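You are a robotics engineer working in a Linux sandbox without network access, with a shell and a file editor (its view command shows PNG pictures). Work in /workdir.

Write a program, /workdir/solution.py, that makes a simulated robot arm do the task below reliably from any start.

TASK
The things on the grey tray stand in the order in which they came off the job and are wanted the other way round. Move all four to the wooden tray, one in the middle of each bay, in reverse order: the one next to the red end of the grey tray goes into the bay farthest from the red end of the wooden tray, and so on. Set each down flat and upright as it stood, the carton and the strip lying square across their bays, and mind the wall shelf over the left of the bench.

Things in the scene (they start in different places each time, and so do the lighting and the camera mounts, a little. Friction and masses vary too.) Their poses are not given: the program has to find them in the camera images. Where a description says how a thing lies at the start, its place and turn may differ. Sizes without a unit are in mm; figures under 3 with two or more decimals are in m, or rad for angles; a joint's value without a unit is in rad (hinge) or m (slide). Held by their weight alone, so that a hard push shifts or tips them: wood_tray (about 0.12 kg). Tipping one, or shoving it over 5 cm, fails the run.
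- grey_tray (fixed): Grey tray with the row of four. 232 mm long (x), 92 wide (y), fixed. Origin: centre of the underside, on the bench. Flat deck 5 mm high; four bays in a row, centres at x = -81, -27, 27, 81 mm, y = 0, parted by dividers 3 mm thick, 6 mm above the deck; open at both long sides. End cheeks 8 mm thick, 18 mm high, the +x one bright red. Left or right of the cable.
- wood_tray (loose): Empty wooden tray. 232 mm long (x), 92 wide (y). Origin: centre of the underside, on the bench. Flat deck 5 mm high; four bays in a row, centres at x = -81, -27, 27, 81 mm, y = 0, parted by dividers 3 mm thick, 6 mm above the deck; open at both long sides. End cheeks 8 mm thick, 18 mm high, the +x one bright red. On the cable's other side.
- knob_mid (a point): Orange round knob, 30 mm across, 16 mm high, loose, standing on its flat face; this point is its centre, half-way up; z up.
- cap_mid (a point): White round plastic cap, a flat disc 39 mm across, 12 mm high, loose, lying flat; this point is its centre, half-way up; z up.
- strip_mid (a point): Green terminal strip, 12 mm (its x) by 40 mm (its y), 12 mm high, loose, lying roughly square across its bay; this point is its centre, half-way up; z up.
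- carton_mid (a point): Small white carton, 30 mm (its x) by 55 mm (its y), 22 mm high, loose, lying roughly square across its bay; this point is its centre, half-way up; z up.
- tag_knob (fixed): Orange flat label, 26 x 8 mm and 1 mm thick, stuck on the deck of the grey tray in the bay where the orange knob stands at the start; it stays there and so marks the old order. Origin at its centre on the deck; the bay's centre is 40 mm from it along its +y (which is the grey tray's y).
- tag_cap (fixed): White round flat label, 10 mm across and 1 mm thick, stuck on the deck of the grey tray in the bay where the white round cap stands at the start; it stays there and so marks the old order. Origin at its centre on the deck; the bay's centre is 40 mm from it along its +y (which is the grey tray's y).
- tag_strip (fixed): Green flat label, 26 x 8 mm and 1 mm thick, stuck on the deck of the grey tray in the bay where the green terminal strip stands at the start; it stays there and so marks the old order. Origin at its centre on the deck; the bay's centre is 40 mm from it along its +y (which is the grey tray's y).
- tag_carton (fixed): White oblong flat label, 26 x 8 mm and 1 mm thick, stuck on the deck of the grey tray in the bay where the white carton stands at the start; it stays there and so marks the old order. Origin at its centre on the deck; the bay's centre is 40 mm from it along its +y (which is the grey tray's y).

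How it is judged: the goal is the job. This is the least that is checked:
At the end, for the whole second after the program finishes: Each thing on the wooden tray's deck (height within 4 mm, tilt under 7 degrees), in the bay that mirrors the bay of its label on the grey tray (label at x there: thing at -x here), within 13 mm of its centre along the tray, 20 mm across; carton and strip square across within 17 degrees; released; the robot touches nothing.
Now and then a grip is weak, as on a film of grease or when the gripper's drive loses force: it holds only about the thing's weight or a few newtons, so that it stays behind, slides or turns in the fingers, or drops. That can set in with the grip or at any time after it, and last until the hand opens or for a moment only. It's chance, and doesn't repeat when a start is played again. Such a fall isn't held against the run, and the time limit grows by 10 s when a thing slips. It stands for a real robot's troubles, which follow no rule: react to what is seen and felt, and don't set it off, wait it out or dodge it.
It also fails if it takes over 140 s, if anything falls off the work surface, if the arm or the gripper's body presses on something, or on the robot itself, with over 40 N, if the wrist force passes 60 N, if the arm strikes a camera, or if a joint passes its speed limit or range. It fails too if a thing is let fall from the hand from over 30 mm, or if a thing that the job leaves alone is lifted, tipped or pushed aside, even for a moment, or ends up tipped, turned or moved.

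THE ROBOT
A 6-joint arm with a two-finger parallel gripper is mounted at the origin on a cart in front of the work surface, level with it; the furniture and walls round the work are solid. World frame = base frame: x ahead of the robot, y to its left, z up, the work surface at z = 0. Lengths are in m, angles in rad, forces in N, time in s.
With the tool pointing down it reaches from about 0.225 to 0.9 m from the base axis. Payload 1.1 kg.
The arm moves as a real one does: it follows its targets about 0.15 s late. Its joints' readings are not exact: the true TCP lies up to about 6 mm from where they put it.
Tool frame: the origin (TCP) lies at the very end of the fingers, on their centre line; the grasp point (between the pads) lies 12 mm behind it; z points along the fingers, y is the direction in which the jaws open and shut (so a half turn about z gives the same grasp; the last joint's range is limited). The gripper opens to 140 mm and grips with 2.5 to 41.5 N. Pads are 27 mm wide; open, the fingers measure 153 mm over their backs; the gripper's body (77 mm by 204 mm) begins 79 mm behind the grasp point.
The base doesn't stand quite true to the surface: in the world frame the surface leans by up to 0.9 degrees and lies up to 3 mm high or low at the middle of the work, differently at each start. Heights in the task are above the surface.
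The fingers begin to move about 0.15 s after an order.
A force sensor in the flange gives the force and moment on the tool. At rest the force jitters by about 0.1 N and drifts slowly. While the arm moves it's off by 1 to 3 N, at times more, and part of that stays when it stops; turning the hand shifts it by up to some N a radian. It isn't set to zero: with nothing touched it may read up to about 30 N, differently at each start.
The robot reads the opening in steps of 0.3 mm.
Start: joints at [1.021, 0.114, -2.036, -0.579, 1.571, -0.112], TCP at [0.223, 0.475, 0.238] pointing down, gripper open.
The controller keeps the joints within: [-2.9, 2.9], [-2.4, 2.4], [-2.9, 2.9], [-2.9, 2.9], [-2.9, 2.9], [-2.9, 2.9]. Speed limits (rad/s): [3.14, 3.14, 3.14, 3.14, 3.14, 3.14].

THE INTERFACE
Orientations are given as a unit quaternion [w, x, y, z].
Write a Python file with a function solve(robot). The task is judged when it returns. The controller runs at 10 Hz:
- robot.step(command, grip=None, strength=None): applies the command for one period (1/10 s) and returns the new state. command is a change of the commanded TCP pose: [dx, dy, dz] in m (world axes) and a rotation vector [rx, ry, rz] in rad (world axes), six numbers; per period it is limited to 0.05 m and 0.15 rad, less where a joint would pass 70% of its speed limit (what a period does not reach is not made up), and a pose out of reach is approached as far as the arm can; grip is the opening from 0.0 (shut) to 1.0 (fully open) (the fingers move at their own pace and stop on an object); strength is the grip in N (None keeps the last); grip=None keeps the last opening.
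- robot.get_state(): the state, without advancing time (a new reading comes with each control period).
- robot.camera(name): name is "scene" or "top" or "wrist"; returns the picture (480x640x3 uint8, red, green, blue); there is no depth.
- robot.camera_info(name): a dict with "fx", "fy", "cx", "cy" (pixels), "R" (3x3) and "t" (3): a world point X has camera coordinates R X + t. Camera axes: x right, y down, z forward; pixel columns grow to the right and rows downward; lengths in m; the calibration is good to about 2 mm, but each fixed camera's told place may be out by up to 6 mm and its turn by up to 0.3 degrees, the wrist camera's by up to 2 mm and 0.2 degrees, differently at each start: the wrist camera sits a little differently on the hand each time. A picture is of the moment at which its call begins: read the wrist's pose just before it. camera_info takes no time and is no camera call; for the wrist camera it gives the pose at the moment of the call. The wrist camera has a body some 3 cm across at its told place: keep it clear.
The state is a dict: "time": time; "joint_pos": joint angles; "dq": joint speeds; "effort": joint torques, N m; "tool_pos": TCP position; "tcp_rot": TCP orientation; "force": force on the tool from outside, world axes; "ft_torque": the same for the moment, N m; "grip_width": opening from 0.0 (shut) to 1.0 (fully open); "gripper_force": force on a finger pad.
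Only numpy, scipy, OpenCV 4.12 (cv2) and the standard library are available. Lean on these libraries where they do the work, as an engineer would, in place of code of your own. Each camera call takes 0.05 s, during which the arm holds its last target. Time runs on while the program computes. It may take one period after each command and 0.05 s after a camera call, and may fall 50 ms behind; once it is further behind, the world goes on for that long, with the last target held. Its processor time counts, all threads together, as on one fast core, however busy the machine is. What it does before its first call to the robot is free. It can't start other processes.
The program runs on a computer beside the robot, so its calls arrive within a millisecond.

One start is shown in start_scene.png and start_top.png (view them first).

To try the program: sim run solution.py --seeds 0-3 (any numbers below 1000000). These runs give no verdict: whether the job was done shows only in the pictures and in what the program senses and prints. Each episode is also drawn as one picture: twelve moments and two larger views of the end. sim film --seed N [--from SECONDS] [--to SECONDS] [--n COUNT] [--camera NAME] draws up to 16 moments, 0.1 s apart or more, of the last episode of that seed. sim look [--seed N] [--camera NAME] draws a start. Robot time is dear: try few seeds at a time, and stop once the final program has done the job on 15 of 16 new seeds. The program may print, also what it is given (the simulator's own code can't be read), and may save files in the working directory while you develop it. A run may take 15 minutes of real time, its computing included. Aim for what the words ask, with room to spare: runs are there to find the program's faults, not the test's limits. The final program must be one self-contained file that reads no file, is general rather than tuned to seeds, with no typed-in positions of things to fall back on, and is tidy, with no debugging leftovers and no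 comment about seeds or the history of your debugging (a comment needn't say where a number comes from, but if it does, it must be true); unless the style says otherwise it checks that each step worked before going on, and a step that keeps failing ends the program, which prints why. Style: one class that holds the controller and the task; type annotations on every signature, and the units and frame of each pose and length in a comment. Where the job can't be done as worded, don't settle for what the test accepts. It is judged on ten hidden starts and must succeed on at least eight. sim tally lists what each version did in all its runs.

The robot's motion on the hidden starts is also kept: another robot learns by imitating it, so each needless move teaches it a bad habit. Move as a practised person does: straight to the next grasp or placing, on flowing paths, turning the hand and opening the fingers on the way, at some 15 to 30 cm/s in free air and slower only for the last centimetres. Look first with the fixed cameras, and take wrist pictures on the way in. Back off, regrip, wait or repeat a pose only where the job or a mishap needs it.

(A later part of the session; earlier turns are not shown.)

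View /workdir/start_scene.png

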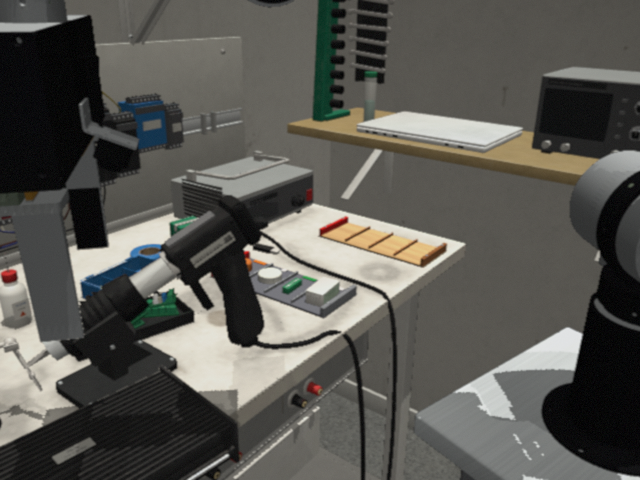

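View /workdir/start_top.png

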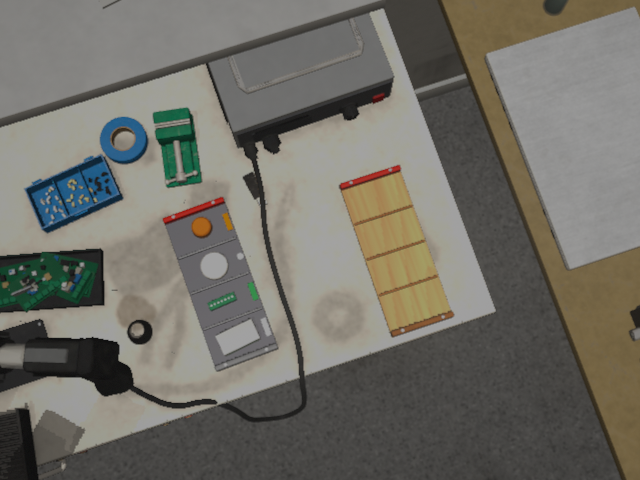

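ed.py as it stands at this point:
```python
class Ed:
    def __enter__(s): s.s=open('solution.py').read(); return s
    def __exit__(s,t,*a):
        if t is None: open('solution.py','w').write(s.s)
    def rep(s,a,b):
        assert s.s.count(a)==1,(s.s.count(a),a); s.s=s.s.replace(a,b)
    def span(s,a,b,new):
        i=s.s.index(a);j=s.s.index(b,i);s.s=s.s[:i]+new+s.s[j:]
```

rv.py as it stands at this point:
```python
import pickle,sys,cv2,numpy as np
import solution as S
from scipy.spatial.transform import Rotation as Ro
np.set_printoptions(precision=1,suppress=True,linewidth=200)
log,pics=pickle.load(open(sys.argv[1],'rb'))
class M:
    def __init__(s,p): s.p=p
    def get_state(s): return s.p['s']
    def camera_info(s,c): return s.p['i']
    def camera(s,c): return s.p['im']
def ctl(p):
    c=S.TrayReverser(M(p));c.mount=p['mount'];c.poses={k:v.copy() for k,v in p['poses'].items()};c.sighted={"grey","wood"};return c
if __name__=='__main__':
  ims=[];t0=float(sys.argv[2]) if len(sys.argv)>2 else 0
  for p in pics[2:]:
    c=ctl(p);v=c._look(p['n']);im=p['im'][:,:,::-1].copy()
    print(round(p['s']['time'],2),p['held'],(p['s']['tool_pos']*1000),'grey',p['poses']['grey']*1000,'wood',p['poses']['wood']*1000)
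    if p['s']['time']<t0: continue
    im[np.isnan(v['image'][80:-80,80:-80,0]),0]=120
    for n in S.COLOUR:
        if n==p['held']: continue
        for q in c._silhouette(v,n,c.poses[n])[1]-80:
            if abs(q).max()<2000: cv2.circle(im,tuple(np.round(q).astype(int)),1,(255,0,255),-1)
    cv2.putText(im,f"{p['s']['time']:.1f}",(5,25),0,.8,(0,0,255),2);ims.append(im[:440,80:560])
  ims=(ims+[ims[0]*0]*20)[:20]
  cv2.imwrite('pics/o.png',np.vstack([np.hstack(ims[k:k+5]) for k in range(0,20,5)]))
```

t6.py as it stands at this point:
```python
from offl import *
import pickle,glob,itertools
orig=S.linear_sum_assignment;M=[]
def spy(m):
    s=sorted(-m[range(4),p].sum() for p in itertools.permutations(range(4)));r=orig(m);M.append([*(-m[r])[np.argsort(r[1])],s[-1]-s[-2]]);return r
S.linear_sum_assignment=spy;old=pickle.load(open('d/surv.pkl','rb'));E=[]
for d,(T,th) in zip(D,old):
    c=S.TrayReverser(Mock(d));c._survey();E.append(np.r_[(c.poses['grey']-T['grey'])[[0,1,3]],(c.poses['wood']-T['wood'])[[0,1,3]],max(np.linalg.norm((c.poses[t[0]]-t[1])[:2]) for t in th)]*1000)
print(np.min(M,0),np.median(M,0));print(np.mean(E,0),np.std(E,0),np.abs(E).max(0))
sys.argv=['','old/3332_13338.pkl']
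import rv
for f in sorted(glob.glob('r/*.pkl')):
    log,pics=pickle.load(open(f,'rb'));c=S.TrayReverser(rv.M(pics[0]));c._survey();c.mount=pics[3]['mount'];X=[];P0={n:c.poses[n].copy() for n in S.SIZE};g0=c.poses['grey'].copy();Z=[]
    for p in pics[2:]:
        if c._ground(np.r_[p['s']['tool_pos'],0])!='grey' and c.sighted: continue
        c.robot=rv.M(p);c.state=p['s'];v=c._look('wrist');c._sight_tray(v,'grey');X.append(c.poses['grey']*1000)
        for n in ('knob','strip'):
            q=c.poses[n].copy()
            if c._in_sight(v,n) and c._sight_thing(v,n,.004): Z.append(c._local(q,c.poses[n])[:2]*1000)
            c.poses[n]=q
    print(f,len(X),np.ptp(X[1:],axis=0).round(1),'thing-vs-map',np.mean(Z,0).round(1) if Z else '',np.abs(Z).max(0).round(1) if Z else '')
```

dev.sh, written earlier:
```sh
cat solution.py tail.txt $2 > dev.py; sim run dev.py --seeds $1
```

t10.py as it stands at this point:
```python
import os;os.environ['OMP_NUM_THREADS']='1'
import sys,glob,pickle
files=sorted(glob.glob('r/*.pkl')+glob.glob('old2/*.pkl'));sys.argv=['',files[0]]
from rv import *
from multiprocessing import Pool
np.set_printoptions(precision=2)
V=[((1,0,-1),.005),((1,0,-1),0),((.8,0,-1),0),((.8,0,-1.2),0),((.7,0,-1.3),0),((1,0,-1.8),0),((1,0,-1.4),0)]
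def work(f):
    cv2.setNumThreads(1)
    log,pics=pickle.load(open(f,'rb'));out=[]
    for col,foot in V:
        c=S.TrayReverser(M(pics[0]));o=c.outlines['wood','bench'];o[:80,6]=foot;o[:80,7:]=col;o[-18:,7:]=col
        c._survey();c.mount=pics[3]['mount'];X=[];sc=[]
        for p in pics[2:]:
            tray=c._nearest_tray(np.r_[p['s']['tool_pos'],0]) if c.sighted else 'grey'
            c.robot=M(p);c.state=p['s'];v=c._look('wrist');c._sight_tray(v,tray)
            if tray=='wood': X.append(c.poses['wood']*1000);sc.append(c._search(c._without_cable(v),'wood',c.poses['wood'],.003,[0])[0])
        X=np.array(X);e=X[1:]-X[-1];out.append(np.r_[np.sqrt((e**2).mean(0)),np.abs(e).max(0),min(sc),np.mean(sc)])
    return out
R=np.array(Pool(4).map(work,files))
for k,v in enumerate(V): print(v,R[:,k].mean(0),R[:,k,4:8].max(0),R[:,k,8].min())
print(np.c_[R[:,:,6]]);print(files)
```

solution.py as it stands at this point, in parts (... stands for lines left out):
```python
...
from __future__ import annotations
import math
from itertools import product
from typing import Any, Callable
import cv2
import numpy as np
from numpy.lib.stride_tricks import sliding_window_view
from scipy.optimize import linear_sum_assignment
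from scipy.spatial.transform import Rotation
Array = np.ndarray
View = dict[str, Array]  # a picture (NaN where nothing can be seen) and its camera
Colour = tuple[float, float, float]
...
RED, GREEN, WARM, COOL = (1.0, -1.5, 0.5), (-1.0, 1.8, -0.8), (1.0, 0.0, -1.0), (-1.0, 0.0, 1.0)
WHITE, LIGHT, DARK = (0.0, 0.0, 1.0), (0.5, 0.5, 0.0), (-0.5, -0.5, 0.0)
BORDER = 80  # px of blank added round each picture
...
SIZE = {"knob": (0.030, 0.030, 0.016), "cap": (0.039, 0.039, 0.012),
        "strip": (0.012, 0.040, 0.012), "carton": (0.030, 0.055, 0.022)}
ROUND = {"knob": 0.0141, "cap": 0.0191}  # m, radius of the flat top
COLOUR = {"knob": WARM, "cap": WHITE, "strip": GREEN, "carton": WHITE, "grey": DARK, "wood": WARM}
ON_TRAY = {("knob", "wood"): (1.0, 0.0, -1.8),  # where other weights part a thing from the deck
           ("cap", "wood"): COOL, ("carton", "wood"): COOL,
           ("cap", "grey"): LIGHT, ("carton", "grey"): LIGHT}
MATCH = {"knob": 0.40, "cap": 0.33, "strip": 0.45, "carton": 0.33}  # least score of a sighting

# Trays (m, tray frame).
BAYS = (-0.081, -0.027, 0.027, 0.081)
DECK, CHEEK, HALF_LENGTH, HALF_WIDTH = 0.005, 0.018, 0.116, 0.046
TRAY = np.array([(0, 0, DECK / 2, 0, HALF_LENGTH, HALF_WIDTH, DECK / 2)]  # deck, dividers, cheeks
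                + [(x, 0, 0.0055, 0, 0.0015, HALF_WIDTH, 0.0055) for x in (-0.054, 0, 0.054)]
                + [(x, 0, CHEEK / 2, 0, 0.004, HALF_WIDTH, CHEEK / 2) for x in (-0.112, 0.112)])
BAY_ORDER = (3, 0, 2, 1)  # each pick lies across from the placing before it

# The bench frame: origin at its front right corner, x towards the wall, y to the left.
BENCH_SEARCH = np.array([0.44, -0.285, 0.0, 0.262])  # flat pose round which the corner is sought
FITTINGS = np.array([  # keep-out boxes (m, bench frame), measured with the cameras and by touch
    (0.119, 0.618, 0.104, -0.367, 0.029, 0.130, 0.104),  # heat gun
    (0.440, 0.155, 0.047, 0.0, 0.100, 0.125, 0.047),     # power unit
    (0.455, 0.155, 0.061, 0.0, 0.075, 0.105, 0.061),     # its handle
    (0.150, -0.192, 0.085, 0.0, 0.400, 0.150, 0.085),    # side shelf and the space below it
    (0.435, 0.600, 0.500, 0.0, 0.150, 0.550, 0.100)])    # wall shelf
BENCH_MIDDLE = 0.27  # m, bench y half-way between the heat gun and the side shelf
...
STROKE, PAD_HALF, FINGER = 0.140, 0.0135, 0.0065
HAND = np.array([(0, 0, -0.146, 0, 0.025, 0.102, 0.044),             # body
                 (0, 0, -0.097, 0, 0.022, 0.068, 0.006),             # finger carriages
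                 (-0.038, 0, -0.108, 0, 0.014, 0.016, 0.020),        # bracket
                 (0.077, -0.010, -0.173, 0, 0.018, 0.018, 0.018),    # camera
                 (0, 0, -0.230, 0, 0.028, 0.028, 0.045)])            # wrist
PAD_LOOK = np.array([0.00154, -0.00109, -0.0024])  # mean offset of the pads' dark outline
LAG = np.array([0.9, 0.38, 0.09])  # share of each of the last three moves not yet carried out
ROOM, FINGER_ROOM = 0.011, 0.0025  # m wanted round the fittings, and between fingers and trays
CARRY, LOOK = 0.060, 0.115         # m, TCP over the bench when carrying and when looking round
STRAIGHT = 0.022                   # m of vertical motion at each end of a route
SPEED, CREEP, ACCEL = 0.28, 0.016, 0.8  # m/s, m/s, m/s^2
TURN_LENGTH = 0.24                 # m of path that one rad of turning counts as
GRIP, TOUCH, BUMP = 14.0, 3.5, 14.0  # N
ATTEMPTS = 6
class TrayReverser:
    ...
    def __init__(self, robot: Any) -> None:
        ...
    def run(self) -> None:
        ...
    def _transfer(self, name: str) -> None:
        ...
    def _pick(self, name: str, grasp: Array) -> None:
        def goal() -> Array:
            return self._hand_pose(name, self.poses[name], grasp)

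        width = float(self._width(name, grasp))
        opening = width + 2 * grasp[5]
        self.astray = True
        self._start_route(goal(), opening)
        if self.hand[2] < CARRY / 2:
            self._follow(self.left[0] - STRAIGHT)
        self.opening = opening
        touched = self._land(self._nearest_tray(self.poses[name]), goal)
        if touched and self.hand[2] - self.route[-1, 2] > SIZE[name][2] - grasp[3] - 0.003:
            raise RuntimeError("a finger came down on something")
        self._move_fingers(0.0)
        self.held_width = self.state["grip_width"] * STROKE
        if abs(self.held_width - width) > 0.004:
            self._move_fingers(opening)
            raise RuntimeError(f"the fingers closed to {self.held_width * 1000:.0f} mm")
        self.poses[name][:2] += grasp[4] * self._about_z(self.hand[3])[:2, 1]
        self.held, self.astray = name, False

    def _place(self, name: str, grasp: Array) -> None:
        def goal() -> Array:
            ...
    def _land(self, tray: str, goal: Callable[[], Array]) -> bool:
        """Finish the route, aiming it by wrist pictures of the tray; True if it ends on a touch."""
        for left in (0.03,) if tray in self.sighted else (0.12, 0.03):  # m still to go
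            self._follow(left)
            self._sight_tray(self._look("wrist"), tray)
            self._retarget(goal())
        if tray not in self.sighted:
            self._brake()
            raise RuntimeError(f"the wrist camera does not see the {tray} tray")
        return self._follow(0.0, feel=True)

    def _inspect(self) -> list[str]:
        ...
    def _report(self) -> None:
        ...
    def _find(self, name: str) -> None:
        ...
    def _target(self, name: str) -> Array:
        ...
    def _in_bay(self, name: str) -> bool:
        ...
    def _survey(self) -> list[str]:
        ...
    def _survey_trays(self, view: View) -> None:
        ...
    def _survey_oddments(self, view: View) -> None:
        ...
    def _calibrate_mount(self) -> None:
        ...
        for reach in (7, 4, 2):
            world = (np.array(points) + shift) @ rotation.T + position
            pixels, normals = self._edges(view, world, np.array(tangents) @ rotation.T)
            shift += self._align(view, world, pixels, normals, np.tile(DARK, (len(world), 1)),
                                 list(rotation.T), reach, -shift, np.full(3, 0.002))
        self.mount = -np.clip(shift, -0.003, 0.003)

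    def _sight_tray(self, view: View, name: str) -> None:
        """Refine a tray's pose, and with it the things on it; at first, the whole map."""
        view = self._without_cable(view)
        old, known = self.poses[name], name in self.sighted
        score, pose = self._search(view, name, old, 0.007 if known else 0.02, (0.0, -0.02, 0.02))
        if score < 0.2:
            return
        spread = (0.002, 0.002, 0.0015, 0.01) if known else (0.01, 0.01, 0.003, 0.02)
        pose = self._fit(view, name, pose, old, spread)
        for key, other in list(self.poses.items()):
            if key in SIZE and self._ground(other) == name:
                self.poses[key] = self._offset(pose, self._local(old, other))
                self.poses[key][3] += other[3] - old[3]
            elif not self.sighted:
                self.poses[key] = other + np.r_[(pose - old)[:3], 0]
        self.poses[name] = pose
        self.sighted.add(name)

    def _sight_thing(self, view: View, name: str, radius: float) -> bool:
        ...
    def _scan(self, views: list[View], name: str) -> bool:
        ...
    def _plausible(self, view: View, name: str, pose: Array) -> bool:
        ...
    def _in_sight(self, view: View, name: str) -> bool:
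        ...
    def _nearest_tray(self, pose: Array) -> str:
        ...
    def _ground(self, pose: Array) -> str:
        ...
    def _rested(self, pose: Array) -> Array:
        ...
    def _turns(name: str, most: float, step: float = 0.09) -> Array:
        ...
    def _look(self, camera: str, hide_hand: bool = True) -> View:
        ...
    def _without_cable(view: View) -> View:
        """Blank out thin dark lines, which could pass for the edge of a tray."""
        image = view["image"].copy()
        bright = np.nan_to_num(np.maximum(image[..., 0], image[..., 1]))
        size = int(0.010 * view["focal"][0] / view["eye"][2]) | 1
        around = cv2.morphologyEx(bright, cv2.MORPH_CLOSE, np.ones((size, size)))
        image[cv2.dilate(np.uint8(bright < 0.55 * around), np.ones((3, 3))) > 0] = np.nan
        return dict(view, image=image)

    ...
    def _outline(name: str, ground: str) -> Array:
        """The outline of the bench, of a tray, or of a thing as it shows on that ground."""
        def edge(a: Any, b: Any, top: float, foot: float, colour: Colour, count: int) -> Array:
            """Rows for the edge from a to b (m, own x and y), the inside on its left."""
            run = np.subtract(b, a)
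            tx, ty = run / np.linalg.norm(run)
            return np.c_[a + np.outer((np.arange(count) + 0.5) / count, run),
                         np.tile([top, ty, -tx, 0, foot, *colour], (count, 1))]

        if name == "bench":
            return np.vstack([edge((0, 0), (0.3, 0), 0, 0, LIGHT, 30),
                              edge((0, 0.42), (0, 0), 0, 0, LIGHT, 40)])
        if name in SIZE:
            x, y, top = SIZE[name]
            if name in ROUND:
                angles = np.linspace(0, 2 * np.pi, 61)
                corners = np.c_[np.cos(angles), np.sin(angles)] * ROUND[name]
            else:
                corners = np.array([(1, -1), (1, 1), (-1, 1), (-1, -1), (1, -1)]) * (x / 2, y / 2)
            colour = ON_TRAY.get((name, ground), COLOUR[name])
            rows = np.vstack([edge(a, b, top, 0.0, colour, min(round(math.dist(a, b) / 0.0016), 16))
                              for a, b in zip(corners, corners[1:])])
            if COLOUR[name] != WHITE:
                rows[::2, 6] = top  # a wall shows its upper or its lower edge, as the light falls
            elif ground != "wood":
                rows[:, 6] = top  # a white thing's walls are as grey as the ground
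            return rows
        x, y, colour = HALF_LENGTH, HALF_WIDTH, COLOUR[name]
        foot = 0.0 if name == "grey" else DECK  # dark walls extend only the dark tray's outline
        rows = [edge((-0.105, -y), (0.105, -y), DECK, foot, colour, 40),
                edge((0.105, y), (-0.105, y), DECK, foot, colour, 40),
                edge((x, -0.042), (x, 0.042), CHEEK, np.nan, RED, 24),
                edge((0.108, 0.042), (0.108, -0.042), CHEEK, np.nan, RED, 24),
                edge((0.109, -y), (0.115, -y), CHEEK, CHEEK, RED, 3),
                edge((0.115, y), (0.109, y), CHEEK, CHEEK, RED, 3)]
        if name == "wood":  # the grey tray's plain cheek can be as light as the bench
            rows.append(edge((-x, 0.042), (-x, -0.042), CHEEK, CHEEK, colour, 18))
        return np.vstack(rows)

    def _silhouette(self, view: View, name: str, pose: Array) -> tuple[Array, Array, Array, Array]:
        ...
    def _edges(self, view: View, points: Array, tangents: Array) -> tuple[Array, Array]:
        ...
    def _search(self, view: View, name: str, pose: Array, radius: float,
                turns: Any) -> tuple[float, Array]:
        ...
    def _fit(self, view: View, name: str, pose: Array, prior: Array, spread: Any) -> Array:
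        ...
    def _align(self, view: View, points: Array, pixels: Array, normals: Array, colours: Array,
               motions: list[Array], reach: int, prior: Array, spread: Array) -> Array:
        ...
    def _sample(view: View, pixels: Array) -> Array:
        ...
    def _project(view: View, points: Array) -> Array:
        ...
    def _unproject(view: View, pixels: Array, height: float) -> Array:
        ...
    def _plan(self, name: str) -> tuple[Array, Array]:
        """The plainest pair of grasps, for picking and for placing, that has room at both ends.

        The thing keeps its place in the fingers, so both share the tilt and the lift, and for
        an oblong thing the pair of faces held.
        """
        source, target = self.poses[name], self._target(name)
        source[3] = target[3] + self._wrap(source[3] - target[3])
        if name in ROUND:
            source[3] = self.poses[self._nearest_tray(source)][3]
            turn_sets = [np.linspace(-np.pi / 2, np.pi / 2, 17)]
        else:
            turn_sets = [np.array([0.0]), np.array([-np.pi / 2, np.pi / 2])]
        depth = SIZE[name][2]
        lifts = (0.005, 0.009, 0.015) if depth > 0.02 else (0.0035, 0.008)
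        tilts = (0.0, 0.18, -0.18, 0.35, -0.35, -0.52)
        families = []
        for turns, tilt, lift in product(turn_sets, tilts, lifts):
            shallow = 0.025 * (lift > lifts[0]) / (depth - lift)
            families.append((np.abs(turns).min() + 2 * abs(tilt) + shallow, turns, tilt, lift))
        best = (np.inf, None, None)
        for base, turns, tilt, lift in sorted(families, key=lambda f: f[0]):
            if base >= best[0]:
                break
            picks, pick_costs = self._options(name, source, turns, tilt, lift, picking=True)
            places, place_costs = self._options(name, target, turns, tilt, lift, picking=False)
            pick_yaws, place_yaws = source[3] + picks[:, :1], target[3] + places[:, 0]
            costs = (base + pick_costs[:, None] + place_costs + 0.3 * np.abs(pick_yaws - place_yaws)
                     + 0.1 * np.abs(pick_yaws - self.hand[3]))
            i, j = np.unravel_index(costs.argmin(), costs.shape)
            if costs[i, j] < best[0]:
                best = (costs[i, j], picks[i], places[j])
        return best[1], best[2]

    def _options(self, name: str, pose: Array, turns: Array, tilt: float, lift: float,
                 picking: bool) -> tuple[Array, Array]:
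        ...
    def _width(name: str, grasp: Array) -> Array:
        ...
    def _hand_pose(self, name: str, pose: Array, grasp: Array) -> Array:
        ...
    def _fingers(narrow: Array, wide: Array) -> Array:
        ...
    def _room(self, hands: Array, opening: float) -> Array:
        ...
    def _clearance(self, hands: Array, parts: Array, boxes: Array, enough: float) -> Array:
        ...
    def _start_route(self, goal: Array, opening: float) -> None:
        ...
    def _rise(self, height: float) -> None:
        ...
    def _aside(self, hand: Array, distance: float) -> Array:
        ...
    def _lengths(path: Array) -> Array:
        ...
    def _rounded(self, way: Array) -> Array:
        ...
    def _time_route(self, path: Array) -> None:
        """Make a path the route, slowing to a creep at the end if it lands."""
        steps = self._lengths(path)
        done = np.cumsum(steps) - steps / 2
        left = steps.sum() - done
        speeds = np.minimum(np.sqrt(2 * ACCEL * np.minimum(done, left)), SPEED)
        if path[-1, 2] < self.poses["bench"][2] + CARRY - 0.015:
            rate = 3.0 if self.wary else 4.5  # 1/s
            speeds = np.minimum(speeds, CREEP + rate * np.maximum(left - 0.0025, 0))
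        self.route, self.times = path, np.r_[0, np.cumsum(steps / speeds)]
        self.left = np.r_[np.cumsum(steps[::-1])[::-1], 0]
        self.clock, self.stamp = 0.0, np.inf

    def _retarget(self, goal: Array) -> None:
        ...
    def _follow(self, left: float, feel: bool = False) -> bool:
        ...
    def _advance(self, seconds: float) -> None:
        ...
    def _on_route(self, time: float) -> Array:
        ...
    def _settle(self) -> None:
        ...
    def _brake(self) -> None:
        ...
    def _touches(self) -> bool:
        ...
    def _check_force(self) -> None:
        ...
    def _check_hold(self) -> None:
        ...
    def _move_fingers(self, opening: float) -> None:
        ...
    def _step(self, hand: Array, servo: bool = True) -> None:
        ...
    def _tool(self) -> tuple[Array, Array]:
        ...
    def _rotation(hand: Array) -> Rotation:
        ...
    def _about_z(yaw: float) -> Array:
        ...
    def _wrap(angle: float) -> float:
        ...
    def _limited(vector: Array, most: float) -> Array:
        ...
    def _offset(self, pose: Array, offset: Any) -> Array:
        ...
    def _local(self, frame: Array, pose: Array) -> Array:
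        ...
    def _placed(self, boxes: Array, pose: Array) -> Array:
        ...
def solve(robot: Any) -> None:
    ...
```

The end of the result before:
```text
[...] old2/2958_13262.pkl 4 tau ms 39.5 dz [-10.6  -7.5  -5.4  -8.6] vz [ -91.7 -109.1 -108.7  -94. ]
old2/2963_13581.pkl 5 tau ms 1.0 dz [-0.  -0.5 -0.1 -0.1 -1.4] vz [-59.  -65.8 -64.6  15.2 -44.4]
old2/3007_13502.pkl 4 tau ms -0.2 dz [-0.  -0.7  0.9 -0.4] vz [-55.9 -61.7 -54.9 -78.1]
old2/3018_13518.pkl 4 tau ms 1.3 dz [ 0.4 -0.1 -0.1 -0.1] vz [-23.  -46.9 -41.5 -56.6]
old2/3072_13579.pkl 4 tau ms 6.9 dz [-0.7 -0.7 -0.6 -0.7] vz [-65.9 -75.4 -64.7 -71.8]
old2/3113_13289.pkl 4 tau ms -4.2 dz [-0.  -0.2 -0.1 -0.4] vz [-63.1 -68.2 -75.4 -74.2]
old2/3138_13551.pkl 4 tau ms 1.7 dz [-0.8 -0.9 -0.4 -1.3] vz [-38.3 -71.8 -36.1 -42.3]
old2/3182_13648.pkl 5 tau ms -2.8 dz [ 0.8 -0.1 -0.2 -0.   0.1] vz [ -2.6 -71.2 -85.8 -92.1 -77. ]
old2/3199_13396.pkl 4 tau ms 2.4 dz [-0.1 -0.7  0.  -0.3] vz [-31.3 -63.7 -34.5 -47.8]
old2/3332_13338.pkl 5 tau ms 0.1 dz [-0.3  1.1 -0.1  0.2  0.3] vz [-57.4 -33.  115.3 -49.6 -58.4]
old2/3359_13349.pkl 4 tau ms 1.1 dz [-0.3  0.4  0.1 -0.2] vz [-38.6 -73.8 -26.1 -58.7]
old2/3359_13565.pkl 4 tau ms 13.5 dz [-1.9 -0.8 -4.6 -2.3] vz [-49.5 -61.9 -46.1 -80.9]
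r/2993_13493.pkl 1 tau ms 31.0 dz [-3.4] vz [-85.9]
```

```bash
cd /workdir && cp solution.py /tmp/s1.py && python3 - <<'E'
from ed import Ed
with Ed() as e:
    e.rep('''        if name == "wood":  # the grey tray's plain cheek can be as light as the bench
            rows.append(edge((-x, 0.042), (-x, -0.042), CHEEK, CHEEK, colour, 18))
''','''        if name == "wood":  # the grey tray's plain cheek and dividers do not show reliably
            rows.append(edge((-x, 0.042), (-x, -0.042), CHEEK, CHEEK, colour, 18))
            for middle, side in product(DIVIDERS, (-1, 1)):
                face = middle + side * 0.0015
                rows.append(edge((face, -0.04 * side), (face, 0.04 * side), RIB, DECK, DARK, 10))
''')
    e.rep('''DECK, CHEEK, HALF_LENGTH, HALF_WIDTH = 0.005, 0.018, 0.116, 0.046
''','''DIVIDERS = (-0.054, 0.0, 0.054)
DECK, RIB, CHEEK = 0.005, 0.011, 0.018  # heights of the deck, the dividers and the cheeks
HALF_LENGTH, HALF_WIDTH = 0.116, 0.046
''')
    e.rep('''0.0055, 0, 0.0015, HALF_WIDTH, 0.0055) for x in (-0.054, 0, 0.054)]''','''RIB / 2, 0, 0.0015, HALF_WIDTH, RIB / 2) for x in DIVIDERS]''')
    e.rep('''        image[cv2.dilate(np.uint8(bright < 0.55 * around), np.ones((3, 3))) > 0] = np.nan
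''','''        black = (bright < 0.55 * around) & (image[..., 0] < 1.5 * image[..., 2])
        image[cv2.dilate(np.uint8(black), np.ones((3, 3))) > 0] = np.nan
''')
    e.rep('Blank out thin dark lines','Blank out thin black lines')
E
cat > t12.py <<'E'
import os;os.environ['OMP_NUM_THREADS']='1'
import sys,glob,pickle
files=sorted(glob.glob('r/*.pkl')+glob.glob('old2/*.pkl'));sys.argv=['',files[0]]
from rv import *
from multiprocessing import Pool
np.set_printoptions(precision=1)
def work(f):
    cv2.setNumThreads(1)
    log,pics=pickle.load(open(f,'rb'));res=[]
    for var in (0,1):
        out={n:[] for n in S.SIZE};X=[]
        for p in pics[2:]:
            c=ctl(p);tp=np.array(p['s']['tool_pos'])
            if var==0: c.outlines['wood','bench']=c.outlines['wood','bench'][:-60]
            if c._nearest_tray(np.r_[tp,0])!='wood' or p['held'] or np.abs(p['s']['dq']).max()>.1: continue
            v=c._look('wrist');w=c._without_cable(v);old=c.poses['wood']
            sc,q=max((c._search(w,'wood',old+(0,0,dz,0),.008,(0,)) for dz in (-.005,0,.005)),key=lambda f:f[0])
            q=c._fit(w,'wood',q,old,(.004,.004,.004,.02));c.poses['wood']=q;X.append(np.r_[q*1000,sc*100,c._local(q,np.r_[tp,0])[0]*1000])
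            for n in S.SIZE:
                if c._ground(c.poses[n])=='wood' and c._in_sight(v,n) and c._sight_thing(v,n,.01): out[n].append(c._local(q,c.poses[n])[:2]*1000)
        res.append((np.array(X),{n:np.array(o)-o[-1] for n,o in out.items() if len(o)>1}))
    return res
R=Pool(4).map(work,files);A=[[],[]]
for f,r in zip(files,R):
    print(f)
    for k,(X,o) in enumerate(r):
        print('  ',k,'x',X[:,0]-X[-1,0],'z',X[:,2]-X[-1,2],'sc',X[:,4].round(),*[f"{n} {d[:-1,0]}" for n,d in o.items()]);A[k]+=[e for d in o.values() for e in d[:-1]]
for a in A: print(np.sqrt(np.mean(np.square(a),0)),np.abs(a).max(0))
E
python3 t12.py; python3 t6.py | head -2
```

```text
old2/2956_13610.pkl
   0 x [-0.7  0.2 -0.   0.2  0. ] z [-0.5  2.   0.   0.6  0. ] sc [46. 43. 40. 53. 73.] knob [0.3] cap [0.7] strip [0.3] carton [0.]
   1 x [-0.9  0.3 -0.4  0.3  0. ] z [-0.7  1.7  0.2  0.7  0. ] sc [46. 48. 47. 48. 68.] knob [0.7] cap [0.8] strip [0.3] carton [-0.]
old2/2956_13610a.pkl
   0 x [-0.7 -1.7 -1.1  0.5 -0.4 -0.4  0.8 -0.3 -1.2  0.5  0. ] z [ 0.5  2.4 -0.5 -4.8  0.3  1.4  3.6 -0.   2.   0.9  0. ] sc [58. 56. 44. 46. 50. 61. 54. 39. 71. 54. 72.] knob [-0.2] cap [0.5 0.1] carton [ 1.3  0.2  1.  -0.2]
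   1 x [-1.9 -2.1 -1.9 -1.5 -0.5 -1.4 -1.5 -1.  -1.3  0.5  0. ] z [ 0.7  2.3 -0.6 -0.3  0.6  1.2  3.1 -0.   1.8  0.8  0. ] sc [60. 57. 48. 46. 50. 65. 56. 52. 70. 49. 68.] knob [0.4] cap [1.  2.2] carton [ 1.4  1.1  1.  -0.3]
old2/2958_13262.pkl
   0 x [-0.1  0.1  1.   0.4  0. ] z [0.3 2.5 0.8 0.9 0. ] sc [43. 50. 34. 60. 69.] knob [0.4] strip [ 0.6 -0.6  0.3]
   1 x [0.1 0.5 0.4 0.5 0. ] z [-0.7  1.3  0.1  0.4  0. ] sc [49. 51. 50. 53. 69.] knob [0.2] strip [ 0.1 -0.1  0.1]
old2/2963_13581.pkl
   0 x [ 2.  -0.8 -0.8  0.1 -0.4 -1.2 -1.1 -1.1 -1.2 -0.6 -1.2 -1.2 -1.2 -1.3 -0.6 -0.5  0. ] z [ 0.6  0.2  0.6  1.1  0.2  2.1  1.4 -0.5  0.3  0.2  0.5  0.4  0.6  0.3  0.4  1.7  0. ] sc [53. 45. 65. 62. 50. 52. 65. 72. 41. 55. 35. 41. 39. 62. 61. 67. 69.] knob [-0.4 -0.2 -0.3 -0.1 -0.2  1.3] cap [-13.3 -11.5   0.6  -0.3  -0.1] strip [ 0.8  0.5  0.1  0.1  0.2  0.1  0.1  0.5 -0.5  0.3] carton [0.6]
   1 x [-1.1 -1.1 -0.7 -0.9 -0.9 -1.1 -0.9 -1.3 -1.4 -0.7 -1.2 -1.3 -0.9 -1.2 -1.  -0.1  0. ] z [ 0.6 -0.1  0.4  0.6 -0.   1.9  1.   0.4  0.3  0.2  0.4  0.4  0.5  0.4  0.3  1.1  0. ] sc [54. 46. 58. 66. 52. 52. 68. 71. 52. 62. 43. 49. 51. 61. 65. 61. 69.] knob [-0.3  0.5  0.1  0.  -0.   0.5] cap [-13.3 -11.3   0.3  -0.2   0.3] strip [ 0.7  0.3  0.5  0.3  0.2  0.2 -0.2  0.5  0.   0. ] carton [0.2]
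old2/3007_13502.pkl
   0 x [ 3.4 -0.2  3.5 -0.1  0. ] z [3.7 1.7 0.5 1.2 0. ] sc [46. 39. 42. 49. 74.] knob [-0.4 -0.3] cap [-3.1] strip [-3.] carton [0.4]
   1 x [ 0.6 -0.  -0.2  0.1  0. ] z [ 2.4  1.2 -0.5  0.5  0. ] sc [49. 30. 41. 49. 72.] knob [-0.5 -0.5] cap [-0.] strip [-0.7] carton [0.]
old2/3018_13518.pkl
   0 x [-1.8  0.6 -2.5  0. ] z [ 0.2 -0.2  0.1  0. ] sc [42. 31. 35. 61.] knob [-0.2]
   1 x [-1.6  0.8  0.   0. ] z [ 0.1 -0.3  0.3  0. ] sc [49. 23. 44. 60.] knob [-0.4]
old2/3072_13579.pkl
   0 x [-1.6 -1.6 -1.8 -1.  -1.3 -1.2 -1.1 -1.4  0.1 -0.2 -0.4 -0.2  0. ] z [-0.8 -0.8 -0.3 -0.8 -0.9 -0.6 -0.1 -0.6  0.1 -1.  -0.7  0.7  0. ] sc [64. 54. 52. 56. 70. 36. 33. 61. 68. 70. 62. 69. 69.] knob [-0.4 -0.5  0.   0.3 -0. ] cap [-0.3  0.1  0. ] strip [0.4] carton [ 0.6 -0.1 -1.4]
   1 x [-1.7 -2.  -1.5 -1.  -1.5 -1.2 -1.1 -1.7  0.1 -0.3 -0.6 -0.1  0. ] z [-0.8 -0.8 -0.1 -1.  -0.2 -0.7 -0.2 -0.7 -0.  -0.5 -0.8  0.4  0. ] sc [63. 61. 61. 44. 66. 27. 27. 62. 65. 68. 63. 61. 67.] knob [-0.4 -0.4  0.3  0.5 -0.1] cap [-0.6  0.4  0.1] strip [0.2] carton [ 0.6  0.  -0.9]
old2/3113_13289.pkl
   0 x [ 1.9  1.3  1.5  0.5  0.6 -0.2 -0.8 -0.9  0.1  0. ] z [-0.2  0.6 -0.5  1.   0.3 -0.3  0.6  1.1  1.2  0. ] sc [46. 66. 54. 32. 33. 46. 40. 73. 47. 76.] knob [0.6] cap [-0.5 -0.8  0.1  0.4] strip [-0.3 -0.3 -0.9] carton [0.1]
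   1 x [ 1.4  1.3  1.2  0.7 -0.6 -0.1 -0.4 -0.6  0.3  0. ] z [-0.8  0.2 -1.2  0.6 -0.2 -0.9 -0.   0.3  0.5  0. ] sc [49. 61. 57. 28. 44. 54. 52. 73. 46. 75.] knob [-0.1] cap [-0.8  0.4 -0.3  0.1] strip [-0.2 -0.4  0.1] carton [-0.3]
old2/3138_13551.pkl
   0 x [ 0.9  0.3 -0.2  0.3  0. ] z [0.1 1.1 0.4 0.9 0. ] sc [41. 34. 35. 51. 72.] knob [0.4] cap [0.6] strip [0.  0.3]
   1 x [ 0.3  0.2 -0.1  0.1  0. ] z [1.7 3.4 2.2 3.  0. ] sc [40. 27. 35. 41. 70.] knob [1.3] cap [1.2] strip [0.4 0.6]
old2/3182_13648.pkl
   0 x [-0.6 -1.2 -0.6  0.3  0.3 -0.4  0. ] z [ 0.3  1.7  0.4 -0.2  0.2  1.3  0. ] sc [50. 22. 46. 37. 35. 70. 61.] knob [-0.6  0. ]
   1 x [-0.7 -0.5 -0.5  0.3 -0.6 -0.4  0. ] z [ 0.   2.   0.2 -0.4  0.1  1.2  0. ] sc [63. 39. 52. 28. 48. 69. 57.] knob [-0.8 -0.2]
old2/3199_13396.pkl
   0 x [ 0.1  0.3 -0.2  0. ] z [-0.3  0.4 -0.1  0. ] sc [46. 36. 38. 62.] knob [-0.2 -0.3]
   1 x [ 0.1  0.5 -0.1  0. ] z [-0.7  0.1 -0.3  0. ] sc [51. 27. 51. 57.] knob [-0.4 -0.5]
old2/3332_13338.pkl
   0 x [-1.5 -0.7 -0.6 -0.7  0.1 -0.4  0. ] z [ 0.6 -0.6 -0.6 -0.8 -0.8  0.3  0. ] sc [46. 31. 42. 42. 31. 37. 59.] carton [ 5.7  5.7  5.8 -1.2]
   1 x [-1.3 -0.4  0.7 -2.1  0.3 -0.4  0. ] z [ 0.2 -1.1  5.4 -1.  -1.2 -0.   0. ] sc [49. 24. 38. 38. 26. 44. 55.] carton [ 5.4  6.8  7.3 -1.5]
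old2/3359_13349.pkl
   0 x [1.4 0.1 0.2 0. ] z [ 2.3 -0.3  0.7  0. ] sc [52. 34. 56. 62.] cap [-1.9  1. ]
   1 x [1.1 0.3 1.5 0. ] z [ 0.8 -0.8  1.8  0. ] sc [62. 24. 54. 55.] cap [-2.1 -1.4]
old2/3359_13565.pkl
   0 x [-0.1  0.3  0.7  0. ] z [ 0.2 -0.4  0.3  0. ] sc [46. 35. 41. 45.] strip [-0.6 -0.8]
   1 x [-2.1  0.6 -0.3  0. ] z [-1.5 -1.9 -1.2  0. ] sc [51. 29. 44. 44.] strip [-0.9  0.1]
r/2993_13493.pkl
   0 x [0.] z [0.] sc [38.]
   1 x [0.] z [0.] sc [39.]
[2.4 0.5] [13.3  1.8]
[2.4 0.5] [13.3  2. ]
[0.83  0.559 0.787 0.659 0.383] [0.878 0.742 0.819 0.736 0.664]
[-0.111 -0.019  0.091 -1.64  -0.336 -0.182  1.309] [0.738 0.224 1.586 0.987 0.265 3.062 0.175] [1.873 0.658 3.898 3.413 1.181 9.622 1.636]
```

```bash
cd /workdir && python3 - <<'E'
from ed import Ed
with Ed() as e:
    e.span('''        for left in (0.03,) if tray''','''        if tray not in self.sighted:''','''        for left in (0.03, 0.016) if tray in self.sighted else (0.12, 0.03, 0.016):  # m still to go
            vertical = left < STRAIGHT
            if self._follow(left, feel=vertical):
                return True
            self._sight_tray(self._look("wrist"), tray, sharp=vertical)
            self._retarget(goal())
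''')
    e.span('''    def _sight_tray(''','''        for key, other in list(self.poses.items()):''','''    def _sight_tray(self, view: View, name: str, sharp: bool = True) -> None:
        """Refine a tray's pose, and with it the things on it; at first, the whole map.

        Sideways blur makes a tray look narrower, so only a sharp view may change its height.
        """
        view = self._without_cable(view)
        old, known = self.poses[name], name in self.sighted
        score, pose = max((self._search(view, name, old + (0, 0, rise, 0), 0.007 if known else 0.02,
                                        (0.0,) if sharp and known else (0.0, -0.02, 0.02))
                           for rise in ((0.0, 0.005, -0.005) if sharp else (0.0,))),
                          key=lambda f: f[0])
        if score < 0.17:
            return
        shift, turn = (0.003, 0.01) if known else (0.01, 0.02)
        pose = self._fit(view, name, pose, old, (shift, shift, 0.003 if sharp else 1e-5, turn))
''')
    e.rep('''        if touched and self.hand[2] - self.route[-1, 2] > SIZE[name][2] - grasp[3] - 0.003:
            raise''','''        short = self.hand[2] - self.route[-1, 2] > SIZE[name][2] - grasp[3] - 0.002
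        if touched and short and not self.wary:  # on a later try the closed width decides
            raise''')
    e.rep('(0.0035, 0.008)','(0.0045, 0.008)')
    e.rep('np.maximum(left - 0.0025, 0)','np.maximum(left - 0.0035, 0)')
E
rm r/*; sh dev.sh 100,102,15
```

```text
seed 100: ran (22.27 s, 0.12 s of it while the program computed)
  peaks (forces smoothed over 0.04 s; joint_speed as a share of its limit): {'wrist_N': 12.21, 'joint_speed': 0.25}
  printed:
    0.0 carton -0.081 [0. 0. 0.] [5. 0. 7.] -> [0. 0. 0.] [5. 0. 7.]
        touch place dz 1.2 F [-4.4  2.1 10.5]
    6.5 strip 0.081 [0. 0. 0.] [4. 0. 7.] -> [0. 0. 0.] [4. 0. 7.]
        touch place dz 0.9 F [-2.2  1.   8.1]
    11.3 cap -0.027 [0. 0. 0.] [4. 0. 7.] -> [0. 0. 0.] [4. 0. 7.]
        touch place dz 1.6 F [-1.3  0.7  7.7]
    15.6 knob 0.027 [11.  0.  0.] [4. 0. 7.] -> [0. 0. 0.] [4. 0. 7.]
        touch place dz 1.3 F [-2.1  1.4  6.3]
    Done. From the wooden tray's red end, with the offset from each bay's middle:
      strip: 2 mm along, -0 mm across
      knob: 2 mm along, -1 mm across
      cap: -1 mm along, -1 mm across
      carton: -4 mm along, 1 mm across
    Done
    strip [ 1.5 -0.2] -0  knob [ 1.7 -0.6] 0  cap [-1.4 -0.6] 0  carton [-3.8  0.7] -0
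    r/2993_13493.pkl
seed 102: ran (24.96 s, 0.11 s of it while the program computed)
  peaks (forces smoothed over 0.04 s; joint_speed as a share of its limit): {'wrist_N': 15.3, 'joint_speed': 0.27}
  printed:
    0.0 strip -0.081 [0. 0. 0.] [4. 0. 7.] -> [0. 0. 0.] [4. 0. 7.]
        touch place dz 0.2 F [-2.5  2.  10.5]
    6.7 knob 0.081 [22. 20.  0.] [4. 0. 7.] -> [ 0. 20.  0.] [4. 0. 7.]
        touch place dz 1.9 F [-1.4  0.6  3.6]
    12.2 carton -0.027 [0. 0. 0.] [5. 0. 7.] -> [0. 0. 0.] [5. 0. 7.]
        touch place dz 1.3 F [-2.7  1.6  6.6]
    17.4 cap 0.027 [0. 0. 0.] [4. 0. 7.] -> [0. 0. 0.] [4. 0. 7.]
        touch place dz 1.3 F [-1.5  0.4  5.2]
    Done. From the wooden tray's red end, with the offset from each bay's middle:
      knob: 2 mm along, -0 mm across
      cap: 1 mm along, -1 mm across
      carton: -1 mm along, -1 mm across
      strip: 7 mm along, -1 mm across
    Done
    knob [ 1.5 -0.5] 0  cap [ 0.9 -0.8] 0  carton [-0.7 -0.6] -0  strip [ 7.2 -1.2] 1
    r/3251_13551.pkl
seed 15: ran (26.18 s, 0.13 s of it while the program computed)
  peaks (forces smoothed over 0.04 s; joint_speed as a share of its limit): {'wrist_N': 13.54, 'joint_speed': 0.42}
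  printed:
    0.0 cap -0.081 [0. 0. 0.] [4. 0. 7.] -> [0. 0. 0.] [4. 0. 7.]
        touch place dz 0.0 F [-2.8  1.5 10.8]
    6.7 strip 0.081 [-90.   0.   0.] [4. 0. 7.] -> [-90.   0.   0.] [4. 0. 7.]
        touch place dz 2.7 F [-1.4  1.2  7.6]
    12.8 carton -0.027 [0. 0. 0.] [5. 0. 7.] -> [0. 0. 0.] [5. 0. 7.]
        touch place dz 1.6 F [-2.7  1.4  8.9]
    18.6 knob 0.027 [0. 0. 0.] [4. 0. 7.] -> [0. 0. 0.] [4. 0. 7.]
        touch place dz 1.6 F [-1.5  0.3  7. ]
    Done. From the wooden tray's red end, with the offset from each bay's middle:
      strip: 2 mm along, -1 mm across
      knob: 2 mm along, -1 mm across
      carton: -1 mm along, -0 mm across
      cap: 0 mm along, -2 mm across
    Done
    strip [ 2.3 -1.1] 0  knob [ 2.3 -0.9] 0  carton [-1.  -0.2] 0  cap [ 0.1 -1.5] 0
    r/2958_13262.pkl
seed 15 drawn, picture: /workdir/pics/film_64_15.png
seed 100 drawn, picture: /workdir/pics/film_64_100.png
seed 102 drawn, picture: /workdir/pics/film_64_102.png
3 run
```

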